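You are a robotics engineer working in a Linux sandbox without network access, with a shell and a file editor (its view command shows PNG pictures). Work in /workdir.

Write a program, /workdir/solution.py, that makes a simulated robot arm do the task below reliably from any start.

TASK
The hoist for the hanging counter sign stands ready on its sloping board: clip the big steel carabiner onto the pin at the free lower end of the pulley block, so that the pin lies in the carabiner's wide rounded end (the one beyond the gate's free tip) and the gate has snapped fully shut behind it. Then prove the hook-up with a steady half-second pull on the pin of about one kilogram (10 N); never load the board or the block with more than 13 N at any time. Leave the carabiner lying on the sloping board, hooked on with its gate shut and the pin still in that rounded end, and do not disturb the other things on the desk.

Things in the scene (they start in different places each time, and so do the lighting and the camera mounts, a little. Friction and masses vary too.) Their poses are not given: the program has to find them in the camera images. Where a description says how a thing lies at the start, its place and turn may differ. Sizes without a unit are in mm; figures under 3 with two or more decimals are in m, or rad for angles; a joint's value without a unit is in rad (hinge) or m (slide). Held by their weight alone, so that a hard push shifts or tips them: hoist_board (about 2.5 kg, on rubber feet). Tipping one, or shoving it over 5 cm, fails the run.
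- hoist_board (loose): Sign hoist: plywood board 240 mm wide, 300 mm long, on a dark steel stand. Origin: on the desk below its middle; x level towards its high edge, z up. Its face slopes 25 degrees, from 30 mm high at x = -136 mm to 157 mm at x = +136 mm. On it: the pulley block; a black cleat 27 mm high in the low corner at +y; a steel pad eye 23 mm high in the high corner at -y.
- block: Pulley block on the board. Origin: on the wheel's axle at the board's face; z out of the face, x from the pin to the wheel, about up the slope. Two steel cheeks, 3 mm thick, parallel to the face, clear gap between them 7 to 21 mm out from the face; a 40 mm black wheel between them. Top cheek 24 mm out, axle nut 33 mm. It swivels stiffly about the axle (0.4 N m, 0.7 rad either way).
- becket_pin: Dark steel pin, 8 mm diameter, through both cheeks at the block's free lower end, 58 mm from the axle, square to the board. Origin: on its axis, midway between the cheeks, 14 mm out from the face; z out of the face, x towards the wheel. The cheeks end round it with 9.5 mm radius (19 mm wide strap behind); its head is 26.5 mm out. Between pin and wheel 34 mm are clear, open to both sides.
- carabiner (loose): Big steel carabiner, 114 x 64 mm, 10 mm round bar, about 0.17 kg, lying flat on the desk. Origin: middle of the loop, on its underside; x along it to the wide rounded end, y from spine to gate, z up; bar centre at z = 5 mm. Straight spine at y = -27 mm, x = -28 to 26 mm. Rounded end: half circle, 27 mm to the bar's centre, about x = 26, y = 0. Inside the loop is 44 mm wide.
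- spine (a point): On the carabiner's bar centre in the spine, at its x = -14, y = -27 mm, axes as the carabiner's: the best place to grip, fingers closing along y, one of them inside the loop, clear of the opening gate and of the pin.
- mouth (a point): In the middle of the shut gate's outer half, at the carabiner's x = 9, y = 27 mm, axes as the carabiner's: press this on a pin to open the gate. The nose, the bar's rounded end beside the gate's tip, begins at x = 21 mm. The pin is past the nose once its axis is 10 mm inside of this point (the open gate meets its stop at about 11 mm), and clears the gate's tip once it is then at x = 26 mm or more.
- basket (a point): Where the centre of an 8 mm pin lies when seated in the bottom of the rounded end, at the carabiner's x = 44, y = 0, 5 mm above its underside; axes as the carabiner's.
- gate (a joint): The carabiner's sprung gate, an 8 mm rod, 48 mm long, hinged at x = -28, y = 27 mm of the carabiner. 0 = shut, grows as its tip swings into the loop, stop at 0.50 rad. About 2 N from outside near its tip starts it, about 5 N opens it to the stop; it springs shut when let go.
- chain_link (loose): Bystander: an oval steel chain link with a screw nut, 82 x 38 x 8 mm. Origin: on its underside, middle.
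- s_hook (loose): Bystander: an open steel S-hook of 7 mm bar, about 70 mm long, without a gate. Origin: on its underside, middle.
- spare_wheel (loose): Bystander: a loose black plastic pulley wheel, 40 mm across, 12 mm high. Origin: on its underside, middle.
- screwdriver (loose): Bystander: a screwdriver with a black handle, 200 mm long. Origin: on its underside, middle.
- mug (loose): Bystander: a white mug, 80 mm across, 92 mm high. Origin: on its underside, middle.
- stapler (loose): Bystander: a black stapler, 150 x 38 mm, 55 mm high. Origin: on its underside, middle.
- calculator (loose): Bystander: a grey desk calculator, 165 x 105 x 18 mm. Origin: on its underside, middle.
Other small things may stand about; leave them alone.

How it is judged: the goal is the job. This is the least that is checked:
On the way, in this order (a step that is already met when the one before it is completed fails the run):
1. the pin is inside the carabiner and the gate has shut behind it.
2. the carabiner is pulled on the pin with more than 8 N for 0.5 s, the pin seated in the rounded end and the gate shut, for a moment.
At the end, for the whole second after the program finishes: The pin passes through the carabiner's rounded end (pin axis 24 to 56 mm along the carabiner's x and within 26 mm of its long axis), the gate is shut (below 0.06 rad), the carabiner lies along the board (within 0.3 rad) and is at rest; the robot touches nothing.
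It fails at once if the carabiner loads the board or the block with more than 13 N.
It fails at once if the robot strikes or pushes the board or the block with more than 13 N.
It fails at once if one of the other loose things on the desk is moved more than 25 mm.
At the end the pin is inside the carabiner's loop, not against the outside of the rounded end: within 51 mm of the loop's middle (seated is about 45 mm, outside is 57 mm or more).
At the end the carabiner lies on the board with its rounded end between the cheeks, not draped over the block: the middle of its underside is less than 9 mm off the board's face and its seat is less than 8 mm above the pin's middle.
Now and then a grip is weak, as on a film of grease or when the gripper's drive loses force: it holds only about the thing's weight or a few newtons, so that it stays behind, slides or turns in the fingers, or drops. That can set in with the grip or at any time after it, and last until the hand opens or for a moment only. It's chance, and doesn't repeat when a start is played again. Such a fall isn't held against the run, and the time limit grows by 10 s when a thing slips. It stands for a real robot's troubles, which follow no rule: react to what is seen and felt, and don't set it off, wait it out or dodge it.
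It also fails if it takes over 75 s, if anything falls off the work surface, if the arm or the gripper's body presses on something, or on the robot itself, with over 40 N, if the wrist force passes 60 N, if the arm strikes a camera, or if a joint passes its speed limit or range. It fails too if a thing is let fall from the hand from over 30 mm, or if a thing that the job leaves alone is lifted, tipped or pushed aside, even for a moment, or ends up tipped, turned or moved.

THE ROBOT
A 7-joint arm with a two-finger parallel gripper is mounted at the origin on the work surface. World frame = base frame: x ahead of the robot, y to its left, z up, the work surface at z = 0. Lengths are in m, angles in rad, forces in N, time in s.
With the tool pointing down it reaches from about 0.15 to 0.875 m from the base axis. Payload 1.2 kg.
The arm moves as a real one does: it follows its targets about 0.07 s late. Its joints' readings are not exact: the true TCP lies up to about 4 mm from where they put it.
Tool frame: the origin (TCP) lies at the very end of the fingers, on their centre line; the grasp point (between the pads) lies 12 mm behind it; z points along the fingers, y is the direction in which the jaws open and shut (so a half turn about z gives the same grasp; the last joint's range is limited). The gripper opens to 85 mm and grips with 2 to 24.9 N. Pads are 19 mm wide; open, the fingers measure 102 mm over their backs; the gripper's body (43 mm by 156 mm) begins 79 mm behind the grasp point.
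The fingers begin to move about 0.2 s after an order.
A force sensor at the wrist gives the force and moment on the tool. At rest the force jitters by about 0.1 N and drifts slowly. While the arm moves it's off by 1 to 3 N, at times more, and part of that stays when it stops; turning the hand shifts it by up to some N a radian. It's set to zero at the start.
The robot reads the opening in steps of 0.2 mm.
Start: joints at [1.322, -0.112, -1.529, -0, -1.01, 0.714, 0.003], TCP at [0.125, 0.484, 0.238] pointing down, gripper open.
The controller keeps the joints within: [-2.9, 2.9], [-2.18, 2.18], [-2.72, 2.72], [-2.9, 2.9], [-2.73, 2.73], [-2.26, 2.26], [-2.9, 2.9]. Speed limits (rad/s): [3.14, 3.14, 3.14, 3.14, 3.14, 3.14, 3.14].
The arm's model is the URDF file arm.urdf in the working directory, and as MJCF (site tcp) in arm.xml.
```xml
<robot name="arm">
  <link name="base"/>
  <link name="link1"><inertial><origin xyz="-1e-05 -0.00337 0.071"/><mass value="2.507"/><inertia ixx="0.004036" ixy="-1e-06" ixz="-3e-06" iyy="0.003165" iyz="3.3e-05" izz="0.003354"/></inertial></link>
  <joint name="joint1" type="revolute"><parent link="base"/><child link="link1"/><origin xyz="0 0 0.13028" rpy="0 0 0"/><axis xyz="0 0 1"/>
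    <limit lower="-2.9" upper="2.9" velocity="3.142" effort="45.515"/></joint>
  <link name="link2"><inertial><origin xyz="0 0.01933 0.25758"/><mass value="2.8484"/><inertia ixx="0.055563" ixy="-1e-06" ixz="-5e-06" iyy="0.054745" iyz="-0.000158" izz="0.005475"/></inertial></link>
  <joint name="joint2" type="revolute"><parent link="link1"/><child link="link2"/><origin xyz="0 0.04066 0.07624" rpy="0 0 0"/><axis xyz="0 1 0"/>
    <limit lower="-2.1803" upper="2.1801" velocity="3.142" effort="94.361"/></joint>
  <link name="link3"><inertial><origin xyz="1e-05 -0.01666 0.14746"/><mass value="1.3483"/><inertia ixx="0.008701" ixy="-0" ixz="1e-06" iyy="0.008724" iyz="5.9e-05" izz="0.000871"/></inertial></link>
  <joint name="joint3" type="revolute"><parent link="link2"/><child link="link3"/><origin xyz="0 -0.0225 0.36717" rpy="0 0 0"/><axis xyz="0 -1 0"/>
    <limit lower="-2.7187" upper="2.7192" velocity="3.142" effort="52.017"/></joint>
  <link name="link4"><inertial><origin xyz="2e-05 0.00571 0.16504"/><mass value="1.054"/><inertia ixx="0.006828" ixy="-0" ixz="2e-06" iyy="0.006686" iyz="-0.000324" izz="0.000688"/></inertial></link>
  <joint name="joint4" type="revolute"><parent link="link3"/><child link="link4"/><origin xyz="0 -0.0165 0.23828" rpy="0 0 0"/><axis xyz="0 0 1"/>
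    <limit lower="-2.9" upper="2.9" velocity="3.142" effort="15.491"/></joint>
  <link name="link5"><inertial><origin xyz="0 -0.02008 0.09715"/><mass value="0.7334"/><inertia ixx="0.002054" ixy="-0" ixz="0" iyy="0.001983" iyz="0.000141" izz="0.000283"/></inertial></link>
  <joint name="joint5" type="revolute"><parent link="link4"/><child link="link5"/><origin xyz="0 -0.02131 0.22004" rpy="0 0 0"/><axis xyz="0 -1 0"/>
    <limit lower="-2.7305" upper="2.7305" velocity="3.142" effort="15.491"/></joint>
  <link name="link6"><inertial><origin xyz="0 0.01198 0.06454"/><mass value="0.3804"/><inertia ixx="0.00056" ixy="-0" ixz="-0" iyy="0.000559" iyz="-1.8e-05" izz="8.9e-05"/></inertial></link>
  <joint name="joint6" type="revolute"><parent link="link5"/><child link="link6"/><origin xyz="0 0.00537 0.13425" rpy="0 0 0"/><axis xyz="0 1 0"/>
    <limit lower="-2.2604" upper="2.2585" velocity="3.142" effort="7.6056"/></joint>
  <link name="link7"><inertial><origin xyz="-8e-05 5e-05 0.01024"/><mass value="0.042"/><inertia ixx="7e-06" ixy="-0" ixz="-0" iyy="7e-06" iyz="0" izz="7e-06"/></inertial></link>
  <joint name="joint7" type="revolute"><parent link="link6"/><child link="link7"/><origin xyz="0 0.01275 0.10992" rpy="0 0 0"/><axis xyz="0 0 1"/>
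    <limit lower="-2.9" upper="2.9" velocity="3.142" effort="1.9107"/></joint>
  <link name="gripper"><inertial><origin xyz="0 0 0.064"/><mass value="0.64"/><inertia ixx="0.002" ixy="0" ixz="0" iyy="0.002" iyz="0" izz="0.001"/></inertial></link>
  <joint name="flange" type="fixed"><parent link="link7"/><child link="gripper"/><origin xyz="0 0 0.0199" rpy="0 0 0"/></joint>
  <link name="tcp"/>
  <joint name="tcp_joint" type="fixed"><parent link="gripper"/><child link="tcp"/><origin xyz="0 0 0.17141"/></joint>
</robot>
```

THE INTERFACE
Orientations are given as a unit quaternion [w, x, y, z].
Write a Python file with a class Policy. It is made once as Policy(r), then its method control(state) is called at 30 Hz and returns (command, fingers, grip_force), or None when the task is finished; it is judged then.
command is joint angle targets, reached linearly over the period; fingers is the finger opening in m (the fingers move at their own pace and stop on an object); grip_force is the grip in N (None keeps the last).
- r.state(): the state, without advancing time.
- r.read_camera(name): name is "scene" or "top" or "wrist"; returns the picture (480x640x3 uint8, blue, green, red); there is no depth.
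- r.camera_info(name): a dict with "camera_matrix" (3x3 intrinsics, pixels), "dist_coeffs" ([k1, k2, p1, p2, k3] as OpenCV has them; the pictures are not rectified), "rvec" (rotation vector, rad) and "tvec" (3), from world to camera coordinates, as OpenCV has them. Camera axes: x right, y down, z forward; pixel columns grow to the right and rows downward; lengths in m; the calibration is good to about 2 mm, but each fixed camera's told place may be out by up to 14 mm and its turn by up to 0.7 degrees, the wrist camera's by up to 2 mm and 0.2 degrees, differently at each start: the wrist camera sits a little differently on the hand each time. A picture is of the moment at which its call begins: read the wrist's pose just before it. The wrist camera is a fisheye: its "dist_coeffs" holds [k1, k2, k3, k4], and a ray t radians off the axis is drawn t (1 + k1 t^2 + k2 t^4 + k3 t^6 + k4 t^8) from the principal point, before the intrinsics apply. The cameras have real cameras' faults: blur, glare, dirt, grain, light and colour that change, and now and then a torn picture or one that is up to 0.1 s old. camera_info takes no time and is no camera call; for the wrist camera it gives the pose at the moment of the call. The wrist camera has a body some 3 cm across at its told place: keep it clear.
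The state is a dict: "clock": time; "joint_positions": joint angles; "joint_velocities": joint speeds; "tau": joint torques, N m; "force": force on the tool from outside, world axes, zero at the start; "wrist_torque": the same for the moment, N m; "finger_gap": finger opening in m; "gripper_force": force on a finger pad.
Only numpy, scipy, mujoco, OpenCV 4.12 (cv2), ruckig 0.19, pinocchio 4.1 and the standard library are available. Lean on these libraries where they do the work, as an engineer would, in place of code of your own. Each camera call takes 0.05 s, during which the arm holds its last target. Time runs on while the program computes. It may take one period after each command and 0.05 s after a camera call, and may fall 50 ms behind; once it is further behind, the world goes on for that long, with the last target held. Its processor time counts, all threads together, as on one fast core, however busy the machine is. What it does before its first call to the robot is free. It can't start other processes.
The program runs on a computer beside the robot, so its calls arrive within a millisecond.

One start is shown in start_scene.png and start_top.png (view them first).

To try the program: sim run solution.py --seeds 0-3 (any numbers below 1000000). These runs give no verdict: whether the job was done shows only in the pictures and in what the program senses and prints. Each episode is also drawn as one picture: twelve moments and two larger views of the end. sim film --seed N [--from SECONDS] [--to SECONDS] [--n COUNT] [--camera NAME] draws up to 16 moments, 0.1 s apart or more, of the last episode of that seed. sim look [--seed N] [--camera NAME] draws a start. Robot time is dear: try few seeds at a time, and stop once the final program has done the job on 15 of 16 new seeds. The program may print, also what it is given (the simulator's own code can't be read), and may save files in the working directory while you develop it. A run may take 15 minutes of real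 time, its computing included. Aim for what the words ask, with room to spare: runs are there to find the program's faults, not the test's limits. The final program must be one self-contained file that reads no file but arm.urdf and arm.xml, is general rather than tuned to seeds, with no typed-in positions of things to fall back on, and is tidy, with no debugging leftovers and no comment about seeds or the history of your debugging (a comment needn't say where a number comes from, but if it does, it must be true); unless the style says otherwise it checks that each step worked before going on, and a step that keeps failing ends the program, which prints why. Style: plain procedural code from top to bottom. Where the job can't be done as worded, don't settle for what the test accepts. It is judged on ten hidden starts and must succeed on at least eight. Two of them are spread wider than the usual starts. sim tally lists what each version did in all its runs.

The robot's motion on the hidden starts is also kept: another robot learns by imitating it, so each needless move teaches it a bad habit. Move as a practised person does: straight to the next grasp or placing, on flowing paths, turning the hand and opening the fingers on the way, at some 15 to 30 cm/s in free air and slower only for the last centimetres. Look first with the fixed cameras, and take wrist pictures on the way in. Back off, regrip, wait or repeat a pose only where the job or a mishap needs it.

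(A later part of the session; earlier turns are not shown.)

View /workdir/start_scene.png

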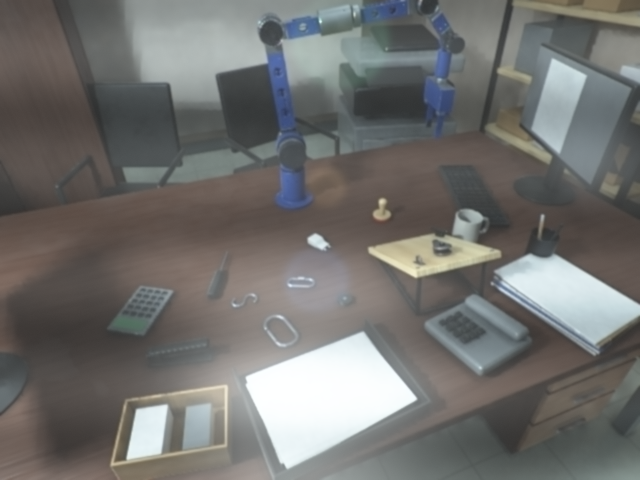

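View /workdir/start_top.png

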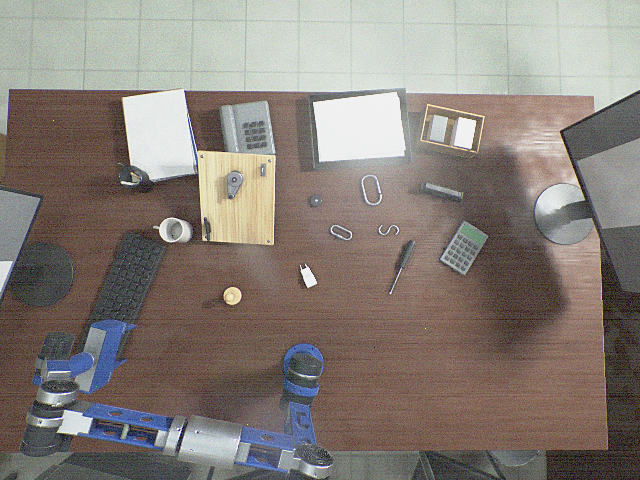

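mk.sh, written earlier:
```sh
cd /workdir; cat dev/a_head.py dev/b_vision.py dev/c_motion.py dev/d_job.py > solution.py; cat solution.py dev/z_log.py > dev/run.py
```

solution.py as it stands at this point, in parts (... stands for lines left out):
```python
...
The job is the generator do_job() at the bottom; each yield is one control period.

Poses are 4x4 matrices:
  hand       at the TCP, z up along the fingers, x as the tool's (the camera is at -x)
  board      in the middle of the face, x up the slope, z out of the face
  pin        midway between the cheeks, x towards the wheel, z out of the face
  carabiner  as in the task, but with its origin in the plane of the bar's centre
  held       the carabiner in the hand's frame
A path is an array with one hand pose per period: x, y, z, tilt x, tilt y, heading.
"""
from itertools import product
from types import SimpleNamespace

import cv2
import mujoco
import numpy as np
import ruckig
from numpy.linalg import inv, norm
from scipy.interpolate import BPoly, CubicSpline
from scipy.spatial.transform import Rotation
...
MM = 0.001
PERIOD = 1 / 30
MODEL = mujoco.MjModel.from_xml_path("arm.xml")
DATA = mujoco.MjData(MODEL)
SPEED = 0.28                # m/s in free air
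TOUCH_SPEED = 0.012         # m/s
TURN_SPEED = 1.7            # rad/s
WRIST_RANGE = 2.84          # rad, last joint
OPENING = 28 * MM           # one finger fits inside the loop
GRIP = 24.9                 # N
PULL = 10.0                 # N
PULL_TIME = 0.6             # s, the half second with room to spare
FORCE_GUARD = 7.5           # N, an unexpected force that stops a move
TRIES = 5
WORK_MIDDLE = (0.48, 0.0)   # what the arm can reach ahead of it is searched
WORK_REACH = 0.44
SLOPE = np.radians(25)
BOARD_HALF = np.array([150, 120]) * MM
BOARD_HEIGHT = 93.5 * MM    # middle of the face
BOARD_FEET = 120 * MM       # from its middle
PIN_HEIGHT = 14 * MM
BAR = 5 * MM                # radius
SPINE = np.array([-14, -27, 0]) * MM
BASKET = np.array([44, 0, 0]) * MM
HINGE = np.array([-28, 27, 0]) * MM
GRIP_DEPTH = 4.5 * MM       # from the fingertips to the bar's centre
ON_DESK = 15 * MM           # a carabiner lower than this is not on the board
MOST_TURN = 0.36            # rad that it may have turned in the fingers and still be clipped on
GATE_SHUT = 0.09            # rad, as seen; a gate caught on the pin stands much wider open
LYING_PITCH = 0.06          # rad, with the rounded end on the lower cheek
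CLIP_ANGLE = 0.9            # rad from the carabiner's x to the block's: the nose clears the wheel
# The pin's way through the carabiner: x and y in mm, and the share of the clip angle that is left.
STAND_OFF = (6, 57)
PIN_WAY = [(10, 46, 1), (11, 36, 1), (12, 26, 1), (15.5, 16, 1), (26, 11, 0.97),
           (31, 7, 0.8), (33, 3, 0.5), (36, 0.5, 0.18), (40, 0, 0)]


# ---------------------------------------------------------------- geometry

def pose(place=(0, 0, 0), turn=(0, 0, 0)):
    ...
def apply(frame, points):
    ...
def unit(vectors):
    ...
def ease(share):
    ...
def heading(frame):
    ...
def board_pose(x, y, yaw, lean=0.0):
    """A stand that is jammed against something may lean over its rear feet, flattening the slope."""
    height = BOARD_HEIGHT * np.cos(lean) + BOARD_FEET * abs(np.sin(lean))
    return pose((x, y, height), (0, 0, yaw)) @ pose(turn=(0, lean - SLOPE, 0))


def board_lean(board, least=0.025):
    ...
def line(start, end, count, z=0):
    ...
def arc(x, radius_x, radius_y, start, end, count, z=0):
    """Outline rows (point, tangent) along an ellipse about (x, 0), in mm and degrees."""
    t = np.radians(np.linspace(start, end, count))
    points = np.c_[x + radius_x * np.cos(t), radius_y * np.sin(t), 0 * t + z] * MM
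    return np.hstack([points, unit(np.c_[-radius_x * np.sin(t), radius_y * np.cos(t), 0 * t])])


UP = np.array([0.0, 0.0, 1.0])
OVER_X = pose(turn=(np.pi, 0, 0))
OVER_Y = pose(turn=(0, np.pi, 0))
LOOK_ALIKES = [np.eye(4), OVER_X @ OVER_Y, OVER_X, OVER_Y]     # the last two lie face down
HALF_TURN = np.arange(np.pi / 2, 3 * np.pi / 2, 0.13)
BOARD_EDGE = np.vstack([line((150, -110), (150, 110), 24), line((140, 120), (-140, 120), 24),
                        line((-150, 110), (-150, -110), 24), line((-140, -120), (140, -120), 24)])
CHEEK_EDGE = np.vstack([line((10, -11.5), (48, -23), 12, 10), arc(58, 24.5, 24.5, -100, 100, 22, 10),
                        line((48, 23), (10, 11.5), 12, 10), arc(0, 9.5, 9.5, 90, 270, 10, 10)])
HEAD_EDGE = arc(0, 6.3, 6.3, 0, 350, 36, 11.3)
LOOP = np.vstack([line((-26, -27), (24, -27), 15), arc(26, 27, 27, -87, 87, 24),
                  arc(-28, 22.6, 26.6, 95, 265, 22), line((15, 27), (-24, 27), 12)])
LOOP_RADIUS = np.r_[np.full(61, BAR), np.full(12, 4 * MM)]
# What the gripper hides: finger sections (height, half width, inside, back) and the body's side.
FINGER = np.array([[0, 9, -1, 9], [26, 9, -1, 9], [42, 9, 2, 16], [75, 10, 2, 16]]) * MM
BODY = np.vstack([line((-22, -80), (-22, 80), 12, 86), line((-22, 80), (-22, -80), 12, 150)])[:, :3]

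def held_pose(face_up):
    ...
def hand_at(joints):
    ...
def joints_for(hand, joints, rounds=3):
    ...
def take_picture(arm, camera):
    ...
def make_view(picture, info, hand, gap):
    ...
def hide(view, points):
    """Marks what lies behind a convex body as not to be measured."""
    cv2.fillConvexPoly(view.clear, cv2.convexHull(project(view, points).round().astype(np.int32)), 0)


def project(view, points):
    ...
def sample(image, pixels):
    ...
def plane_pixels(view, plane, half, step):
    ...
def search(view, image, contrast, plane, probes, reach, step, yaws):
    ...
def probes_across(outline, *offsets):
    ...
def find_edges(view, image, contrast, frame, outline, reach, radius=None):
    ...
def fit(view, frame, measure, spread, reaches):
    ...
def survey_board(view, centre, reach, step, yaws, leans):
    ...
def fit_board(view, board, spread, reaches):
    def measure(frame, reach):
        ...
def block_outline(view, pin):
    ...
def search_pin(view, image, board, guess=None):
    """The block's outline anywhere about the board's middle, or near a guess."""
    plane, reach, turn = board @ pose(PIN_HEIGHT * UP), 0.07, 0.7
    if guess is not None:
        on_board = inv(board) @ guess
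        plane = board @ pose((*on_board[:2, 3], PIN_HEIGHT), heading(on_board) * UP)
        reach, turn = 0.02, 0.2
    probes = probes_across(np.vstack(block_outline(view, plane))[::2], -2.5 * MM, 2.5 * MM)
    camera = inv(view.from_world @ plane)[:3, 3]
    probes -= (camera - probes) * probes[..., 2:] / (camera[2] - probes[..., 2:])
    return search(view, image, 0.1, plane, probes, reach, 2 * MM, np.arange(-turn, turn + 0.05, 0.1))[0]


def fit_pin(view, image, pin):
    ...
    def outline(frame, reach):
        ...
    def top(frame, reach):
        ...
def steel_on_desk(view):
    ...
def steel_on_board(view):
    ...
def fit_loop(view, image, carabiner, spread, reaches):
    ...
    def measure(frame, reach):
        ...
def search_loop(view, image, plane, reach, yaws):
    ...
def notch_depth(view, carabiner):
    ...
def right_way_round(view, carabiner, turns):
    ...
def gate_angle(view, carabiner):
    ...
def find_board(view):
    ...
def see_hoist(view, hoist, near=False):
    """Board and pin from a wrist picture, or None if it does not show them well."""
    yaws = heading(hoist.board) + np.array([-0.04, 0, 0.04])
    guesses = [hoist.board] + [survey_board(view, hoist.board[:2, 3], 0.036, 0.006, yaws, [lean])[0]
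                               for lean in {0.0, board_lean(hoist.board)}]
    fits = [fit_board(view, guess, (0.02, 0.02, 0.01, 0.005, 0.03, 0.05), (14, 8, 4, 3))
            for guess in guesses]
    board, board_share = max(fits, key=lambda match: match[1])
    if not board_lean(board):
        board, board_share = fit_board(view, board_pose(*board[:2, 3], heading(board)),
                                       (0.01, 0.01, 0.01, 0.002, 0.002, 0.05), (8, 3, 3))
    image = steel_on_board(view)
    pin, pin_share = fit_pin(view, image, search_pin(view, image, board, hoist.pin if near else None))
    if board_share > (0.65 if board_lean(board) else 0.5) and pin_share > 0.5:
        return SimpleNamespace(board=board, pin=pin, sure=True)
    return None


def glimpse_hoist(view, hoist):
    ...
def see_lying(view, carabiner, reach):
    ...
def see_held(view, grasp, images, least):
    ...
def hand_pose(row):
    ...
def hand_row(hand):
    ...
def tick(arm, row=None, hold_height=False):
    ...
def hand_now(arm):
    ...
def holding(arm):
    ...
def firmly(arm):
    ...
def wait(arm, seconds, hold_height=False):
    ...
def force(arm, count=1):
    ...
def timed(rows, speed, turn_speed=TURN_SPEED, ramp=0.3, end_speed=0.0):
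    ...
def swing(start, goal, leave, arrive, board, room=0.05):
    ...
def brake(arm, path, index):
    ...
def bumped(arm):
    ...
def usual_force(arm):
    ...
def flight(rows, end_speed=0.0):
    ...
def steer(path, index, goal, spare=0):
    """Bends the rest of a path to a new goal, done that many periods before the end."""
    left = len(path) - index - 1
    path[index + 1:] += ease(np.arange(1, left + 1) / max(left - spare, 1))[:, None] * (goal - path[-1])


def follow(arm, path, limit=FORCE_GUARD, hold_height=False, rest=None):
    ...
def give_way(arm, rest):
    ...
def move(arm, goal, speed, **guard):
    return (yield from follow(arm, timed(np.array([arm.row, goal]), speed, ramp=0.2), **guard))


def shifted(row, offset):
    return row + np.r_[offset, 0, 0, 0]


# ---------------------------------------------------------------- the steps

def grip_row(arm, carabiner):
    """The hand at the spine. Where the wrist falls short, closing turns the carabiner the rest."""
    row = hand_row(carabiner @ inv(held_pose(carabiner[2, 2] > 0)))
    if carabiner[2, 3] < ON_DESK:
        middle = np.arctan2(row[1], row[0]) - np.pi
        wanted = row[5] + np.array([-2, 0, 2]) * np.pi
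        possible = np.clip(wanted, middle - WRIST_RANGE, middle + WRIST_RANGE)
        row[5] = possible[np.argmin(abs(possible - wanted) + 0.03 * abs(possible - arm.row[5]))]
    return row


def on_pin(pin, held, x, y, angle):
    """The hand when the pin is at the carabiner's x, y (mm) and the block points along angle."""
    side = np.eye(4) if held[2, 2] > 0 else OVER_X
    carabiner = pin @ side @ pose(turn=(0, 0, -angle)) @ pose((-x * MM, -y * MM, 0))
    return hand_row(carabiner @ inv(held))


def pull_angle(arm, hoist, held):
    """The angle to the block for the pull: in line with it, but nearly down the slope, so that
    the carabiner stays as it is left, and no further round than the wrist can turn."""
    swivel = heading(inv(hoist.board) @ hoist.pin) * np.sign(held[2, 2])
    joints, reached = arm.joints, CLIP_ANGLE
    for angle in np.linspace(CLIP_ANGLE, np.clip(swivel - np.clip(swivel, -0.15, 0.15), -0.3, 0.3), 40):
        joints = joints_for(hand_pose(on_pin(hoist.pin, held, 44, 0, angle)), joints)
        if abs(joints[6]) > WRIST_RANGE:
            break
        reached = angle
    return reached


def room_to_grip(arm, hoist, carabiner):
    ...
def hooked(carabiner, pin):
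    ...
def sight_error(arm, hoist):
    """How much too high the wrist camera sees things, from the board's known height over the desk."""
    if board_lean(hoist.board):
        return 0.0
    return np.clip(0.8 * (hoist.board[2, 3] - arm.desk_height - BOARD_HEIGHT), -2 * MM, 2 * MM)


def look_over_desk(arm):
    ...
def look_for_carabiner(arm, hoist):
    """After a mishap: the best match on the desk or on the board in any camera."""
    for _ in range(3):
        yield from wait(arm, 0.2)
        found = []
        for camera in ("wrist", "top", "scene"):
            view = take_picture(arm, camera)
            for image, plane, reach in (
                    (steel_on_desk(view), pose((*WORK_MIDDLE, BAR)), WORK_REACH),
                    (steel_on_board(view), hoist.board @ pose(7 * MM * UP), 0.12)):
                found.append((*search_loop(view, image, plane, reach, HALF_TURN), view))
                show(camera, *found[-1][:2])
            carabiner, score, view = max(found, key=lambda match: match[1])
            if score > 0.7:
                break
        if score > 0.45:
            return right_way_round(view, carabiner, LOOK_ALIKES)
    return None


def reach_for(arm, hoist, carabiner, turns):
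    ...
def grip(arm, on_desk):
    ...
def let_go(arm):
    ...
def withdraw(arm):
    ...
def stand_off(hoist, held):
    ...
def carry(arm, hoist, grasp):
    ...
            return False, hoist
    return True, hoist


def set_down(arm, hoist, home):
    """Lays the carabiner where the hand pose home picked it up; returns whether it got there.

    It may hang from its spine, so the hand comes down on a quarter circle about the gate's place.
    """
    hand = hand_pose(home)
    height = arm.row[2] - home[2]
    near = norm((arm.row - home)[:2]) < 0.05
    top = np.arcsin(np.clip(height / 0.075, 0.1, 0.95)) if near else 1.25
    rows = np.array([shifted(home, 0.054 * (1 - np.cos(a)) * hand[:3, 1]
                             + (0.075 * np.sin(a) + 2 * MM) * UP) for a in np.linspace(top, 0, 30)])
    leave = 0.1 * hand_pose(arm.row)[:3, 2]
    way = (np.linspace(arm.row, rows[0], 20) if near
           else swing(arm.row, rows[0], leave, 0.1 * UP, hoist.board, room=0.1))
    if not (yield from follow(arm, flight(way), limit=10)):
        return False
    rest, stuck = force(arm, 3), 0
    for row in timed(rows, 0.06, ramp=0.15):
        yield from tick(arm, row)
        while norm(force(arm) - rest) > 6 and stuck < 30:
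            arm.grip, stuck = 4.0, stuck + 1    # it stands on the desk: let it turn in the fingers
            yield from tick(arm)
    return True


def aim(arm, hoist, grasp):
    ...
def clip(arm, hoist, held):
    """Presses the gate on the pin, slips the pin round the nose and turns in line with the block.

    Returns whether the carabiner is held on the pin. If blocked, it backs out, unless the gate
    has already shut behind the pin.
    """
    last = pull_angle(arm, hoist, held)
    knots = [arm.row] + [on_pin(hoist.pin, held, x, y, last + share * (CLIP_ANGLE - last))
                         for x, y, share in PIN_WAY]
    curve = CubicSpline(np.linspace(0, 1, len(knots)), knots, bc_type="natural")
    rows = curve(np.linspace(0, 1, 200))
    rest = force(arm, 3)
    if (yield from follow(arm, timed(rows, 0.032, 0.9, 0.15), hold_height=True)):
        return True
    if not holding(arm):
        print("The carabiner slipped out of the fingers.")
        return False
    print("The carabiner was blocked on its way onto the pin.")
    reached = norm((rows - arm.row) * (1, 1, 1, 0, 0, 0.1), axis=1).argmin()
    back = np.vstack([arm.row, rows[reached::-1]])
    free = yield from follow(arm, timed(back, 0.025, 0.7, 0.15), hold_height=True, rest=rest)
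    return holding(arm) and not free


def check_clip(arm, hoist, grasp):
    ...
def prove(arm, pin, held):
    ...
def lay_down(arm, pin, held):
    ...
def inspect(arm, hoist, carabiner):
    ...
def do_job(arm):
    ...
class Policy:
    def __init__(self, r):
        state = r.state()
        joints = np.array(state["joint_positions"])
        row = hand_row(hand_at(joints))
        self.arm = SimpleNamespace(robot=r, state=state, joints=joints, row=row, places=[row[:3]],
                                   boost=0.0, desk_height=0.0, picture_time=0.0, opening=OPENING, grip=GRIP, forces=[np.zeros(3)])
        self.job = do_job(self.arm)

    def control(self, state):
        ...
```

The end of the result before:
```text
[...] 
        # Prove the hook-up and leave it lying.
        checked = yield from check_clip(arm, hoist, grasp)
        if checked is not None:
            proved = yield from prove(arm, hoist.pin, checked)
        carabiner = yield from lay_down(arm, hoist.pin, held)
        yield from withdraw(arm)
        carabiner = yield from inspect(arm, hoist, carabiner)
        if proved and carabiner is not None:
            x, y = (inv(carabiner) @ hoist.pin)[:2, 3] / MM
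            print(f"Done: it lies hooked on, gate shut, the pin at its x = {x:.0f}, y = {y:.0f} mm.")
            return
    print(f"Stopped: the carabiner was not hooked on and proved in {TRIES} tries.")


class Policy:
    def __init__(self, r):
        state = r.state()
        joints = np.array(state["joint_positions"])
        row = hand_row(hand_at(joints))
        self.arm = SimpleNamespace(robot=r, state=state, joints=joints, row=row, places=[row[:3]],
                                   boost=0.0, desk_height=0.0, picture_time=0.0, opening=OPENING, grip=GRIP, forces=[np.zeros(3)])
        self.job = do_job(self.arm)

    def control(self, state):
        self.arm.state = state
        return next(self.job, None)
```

```bash
cd /workdir; python3 - <<'E'
exec(open('dev/ed.py').read())
sub('solution.py',("                show(camera, *found[-1][:2])\n",""),
("def grip_row","def on_pin",'''def grip_row(arm, carabiner):
    """The hand at the spine. Where the wrist falls short, closing turns the carabiner the rest."""
    row = hand_row(carabiner @ inv(held_pose(carabiner[2, 2] > 0)))
    middle = np.arctan2(row[1], row[0]) - np.pi
    span = WRIST_RANGE + 0.3 * norm(row[3:5])       # a tilted hand can get a little further round
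    wanted = row[5] + np.array([-2, 0, 2]) * np.pi
    possible = np.clip(wanted, middle - span, middle + span)
    row[5] = possible[np.argmin(abs(possible - wanted) + 0.03 * abs(possible - arm.row[5]))]
    return row


'''),
("    return (yield from follow(arm, timed(np.array([arm.row, goal]), speed, ramp=0.2), **guard))","    \"\"\"A short straight move.\"\"\"\n    path = timed(np.unwrap([arm.row, goal], axis=0), speed, ramp=0.2)\n    return (yield from follow(arm, path, **guard))"),
("len(knots)), knots, bc","len(knots)), np.unwrap(knots, axis=0), bc"),
("    It may hang from its spine","    leave = 0.1",'''    It may hang from its spine, so the hand comes down on a slant, which lays the loop on its side.
    """
    near = norm((arm.row - home)[:2]) < 0.05
    height = np.clip(arm.row[2] - home[2], 5 * MM, 0.09) if near else 0.09
    top = shifted(home, height * (UP + 0.55 * hand_pose(home)[:3, 1]))
'''),
("np.linspace(arm.row, rows[0], 20)","np.linspace(arm.row, top, 20)"),("swing(arm.row, rows[0], leave","swing(arm.row, top, leave"),
("for row in timed(rows, 0.06, ramp=0.15)","for row in timed(np.array([top, shifted(home, 2 * MM * UP)]), 0.06, ramp=0.15)"),
('"""A stand that is jammed against something may lean over its rear feet, flattening the slope."""','"""A stand jammed against something may lean over its rear feet, flattening the slope."""'),
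("CHEEK_EDGE = np","HEAD_EDGE =",'''CHEEK_EDGE = np.vstack([
    line((10, -11.5), (48, -23), 12, 10), arc(58, 24.5, 24.5, -100, 100, 22, 10),
    line((48, 23), (10, 11.5), 12, 10), arc(0, 9.5, 9.5, 90, 270, 10, 10)])
'''),
("    cv2.fillConvexPoly(view.clear, cv2.convexHull(project(view, points).round().astype(np.int32)), 0)","    hull = cv2.convexHull(project(view, points).round().astype(np.int32))\n    cv2.fillConvexPoly(view.clear, hull, 0)"),
("    return search(view, image, 0.1, plane, probes, reach, 2 * MM, np.arange(-turn, turn + 0.05, 0.1))[0]","    yaws = np.arange(-turn, turn + 0.05, 0.1)\n    return search(view, image, 0.1, plane, probes, reach, 2 * MM, yaws)[0]"),
("    pin, pin_share = fit_pin(view, image, search_pin(view, image, board, hoist.pin if near else None))","    pin = search_pin(view, image, board, hoist.pin if near else None)\n    pin, pin_share = fit_pin(view, image, pin)"),
("    path[index + 1:] += ease(np.arange(1, left + 1) / max(left - spare, 1))[:, None] * (goal - path[-1])","    share = ease(np.arange(1, left + 1) / max(left - spare, 1))\n    path[index + 1:] += share[:, None] * (goal - path[-1])"),
("    joints, reached = arm.joints, CLIP_ANGLE\n    for angle in np.linspace(CLIP_ANGLE, np.clip(swivel - np.clip(swivel, -0.15, 0.15), -0.3, 0.3), 40):","    wanted = np.clip(swivel - np.clip(swivel, -0.15, 0.15), -0.3, 0.3)\n    joints, reached = arm.joints, CLIP_ANGLE\n    for angle in np.linspace(CLIP_ANGLE, wanted, 40):"),
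("from the board's known height over the desk","judged by the board's known height"),
("boost=0.0, desk_height=0.0, picture_time=0.0, opening","boost=0.0, desk_height=0.0, picture_time=0.0,\n                                   opening"),
('''# The pin's way through the carabiner: x and y in mm, and the share of the clip angle that is left.
STAND_OFF = (6, 57)
''','''STAND_OFF = (6, 57)         # mm, the pin in the carabiner's x and y before the gate touches it
# The pin's way through the carabiner: x and y in mm, and the share of the clip angle that is left.
'''),
("  held       the carabiner in the hand's frame\n","  held       the carabiner in the hand's frame; grasp is the same as it was when the fingers closed\nThe hoist is the board and the pin together; it is sure once the wrist camera has seen it.\n"),
("A path is an array with one hand pose per period: x, y, z, tilt x, tilt y, heading.","A row is a hand pose as x, y, z, tilt x, tilt y, heading; a path has one row per period."))
import ast,builtins
t=ast.parse(open('solution.py').read())
st={n.id for n in ast.walk(t) if isinstance(n,ast.Name) and isinstance(n.ctx,ast.Store)}|{n.name for n in ast.walk(t) if isinstance(n,(ast.FunctionDef,ast.ClassDef))}|{n.arg for n in ast.walk(t) if isinstance(n,ast.arg)}|{n.asname or n.name for n in ast.walk(t) if isinstance(n,ast.alias)}
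ld={n.id for n in ast.walk(t) if isinstance(n,ast.Name) and isinstance(n.ctx,ast.Load)}
print('undefined',ld-st-set(dir(builtins)),'unused',st-ld)
E
echo 'cd /workdir; cat solution.py dev/z_log.py > dev/run.py' > dev/mk.sh; sh dev/mk.sh; awk 'length>100' solution.py; sim run solution.py --seeds 1000-1007 | cut -c1-150
```

```text
undefined set() unused {'__init__', '_', 'Policy', 'control'}
            print(f"Done: it lies hooked on, gate shut, the pin at its x = {x:.0f}, y = {y:.0f} mm.")
seed 1000: ran (19.62 s, 0.28 s of it while the program computed)
  peaks (forces smoothed over 0.04 s; joint_speed as a share of its limit): {'wrist_N': 9.73, 'joint_speed': 0.29}
  printed:
    Pulled on the pin with 10.0 N for 0.63 s.
    Done: it lies hooked on, gate shut, the pin at its x = 44, y = 1 mm.
seed 1001: ran (19.77 s, 0.2 s of it while the program computed)
  peaks (forces smoothed over 0.04 s; joint_speed as a share of its limit): {'wrist_N': 9.45, 'joint_speed': 0.31}
  printed:
    Pulled on the pin with 9.8 N for 0.63 s.
    Done: it lies hooked on, gate shut, the pin at its x = 44, y = 0 mm.
seed 1002: ran (19.12 s, 0.26 s of it while the program computed)
  peaks (forces smoothed over 0.04 s; joint_speed as a share of its limit): {'wrist_N': 9.34, 'joint_speed': 0.29}
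  printed:
    Pulled on the pin with 9.7 N for 0.63 s.
    Done: it lies hooked on, gate shut, the pin at its x = 43, y = 2 mm.
seed 1003: ran (18.67 s, 0.28 s of it while the program computed)
  peaks (forces smoothed over 0.04 s; joint_speed as a share of its limit): {'wrist_N': 10.03, 'joint_speed': 0.32}
  printed:
    Pulled on the pin with 9.7 N for 0.63 s.
    Done: it lies hooked on, gate shut, the pin at its x = 44, y = 2 mm.
seed 1004: ran (20.24 s, 0.31 s of it while the program computed)
  peaks (forces smoothed over 0.04 s; joint_speed as a share of its limit): {'wrist_N': 9.86, 'joint_speed': 0.3}
  printed:
    Pulled on the pin with 9.9 N for 0.63 s.
    Done: it lies hooked on, gate shut, the pin at its x = 44, y = 0 mm.
seed 1005: ran (18.26 s, 0.23 s of it while the program computed)
  peaks (forces smoothed over 0.04 s; joint_speed as a share of its limit): {'wrist_N': 9.86, 'joint_speed': 0.35}
  printed:
    Pulled on the pin with 9.6 N for 0.63 s.
    Done: it lies hooked on, gate shut, the pin at its x = 44, y = 3 mm.
seed 1006: ran (24.86 s, 0.42 s of it while the program computed)
  peaks (forces smoothed over 0.04 s; joint_speed as a share of its limit): {'wrist_N': 9.78, 'joint_speed': 0.32}
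  printed:
    The carabiner slipped in the fingers.
    Pulled on the pin with 9.9 N for 0.63 s.
    Done: it lies hooked on, gate shut, the pin at its x = 44, y = 2 mm.
seed 1007: ran (20.1 s, 0.27 s of it while the program computed)
  peaks (forces smoothed over 0.04 s; joint_speed as a share of its limit): {'wrist_N': 9.78, 'joint_speed': 0.34}
  printed:
    Pulled on the pin with 9.8 N for 0.63 s.
    Done: it lies hooked on, gate shut, the pin at its x = 46, y = 2 mm.
seed 1000 drawn, picture: /workdir/pics/film_46_1000.png
seed 1001 drawn, picture: /workdir/pics/film_46_1001.png
seed 1002 drawn, picture: /workdir/pics/film_46_1002.png
seed 1003 drawn, picture: /workdir/pics/film_46_1003.png
seed 1004 drawn, picture: /workdir/pics/film_46_1004.png
seed 1005 drawn, picture: /workdir/pics/film_46_1005.png
seed 1006 drawn, picture: /workdir/pics/film_46_1006.png
seed 1007 drawn, picture: /workdir/pics/film_46_1007.png
8 run
```

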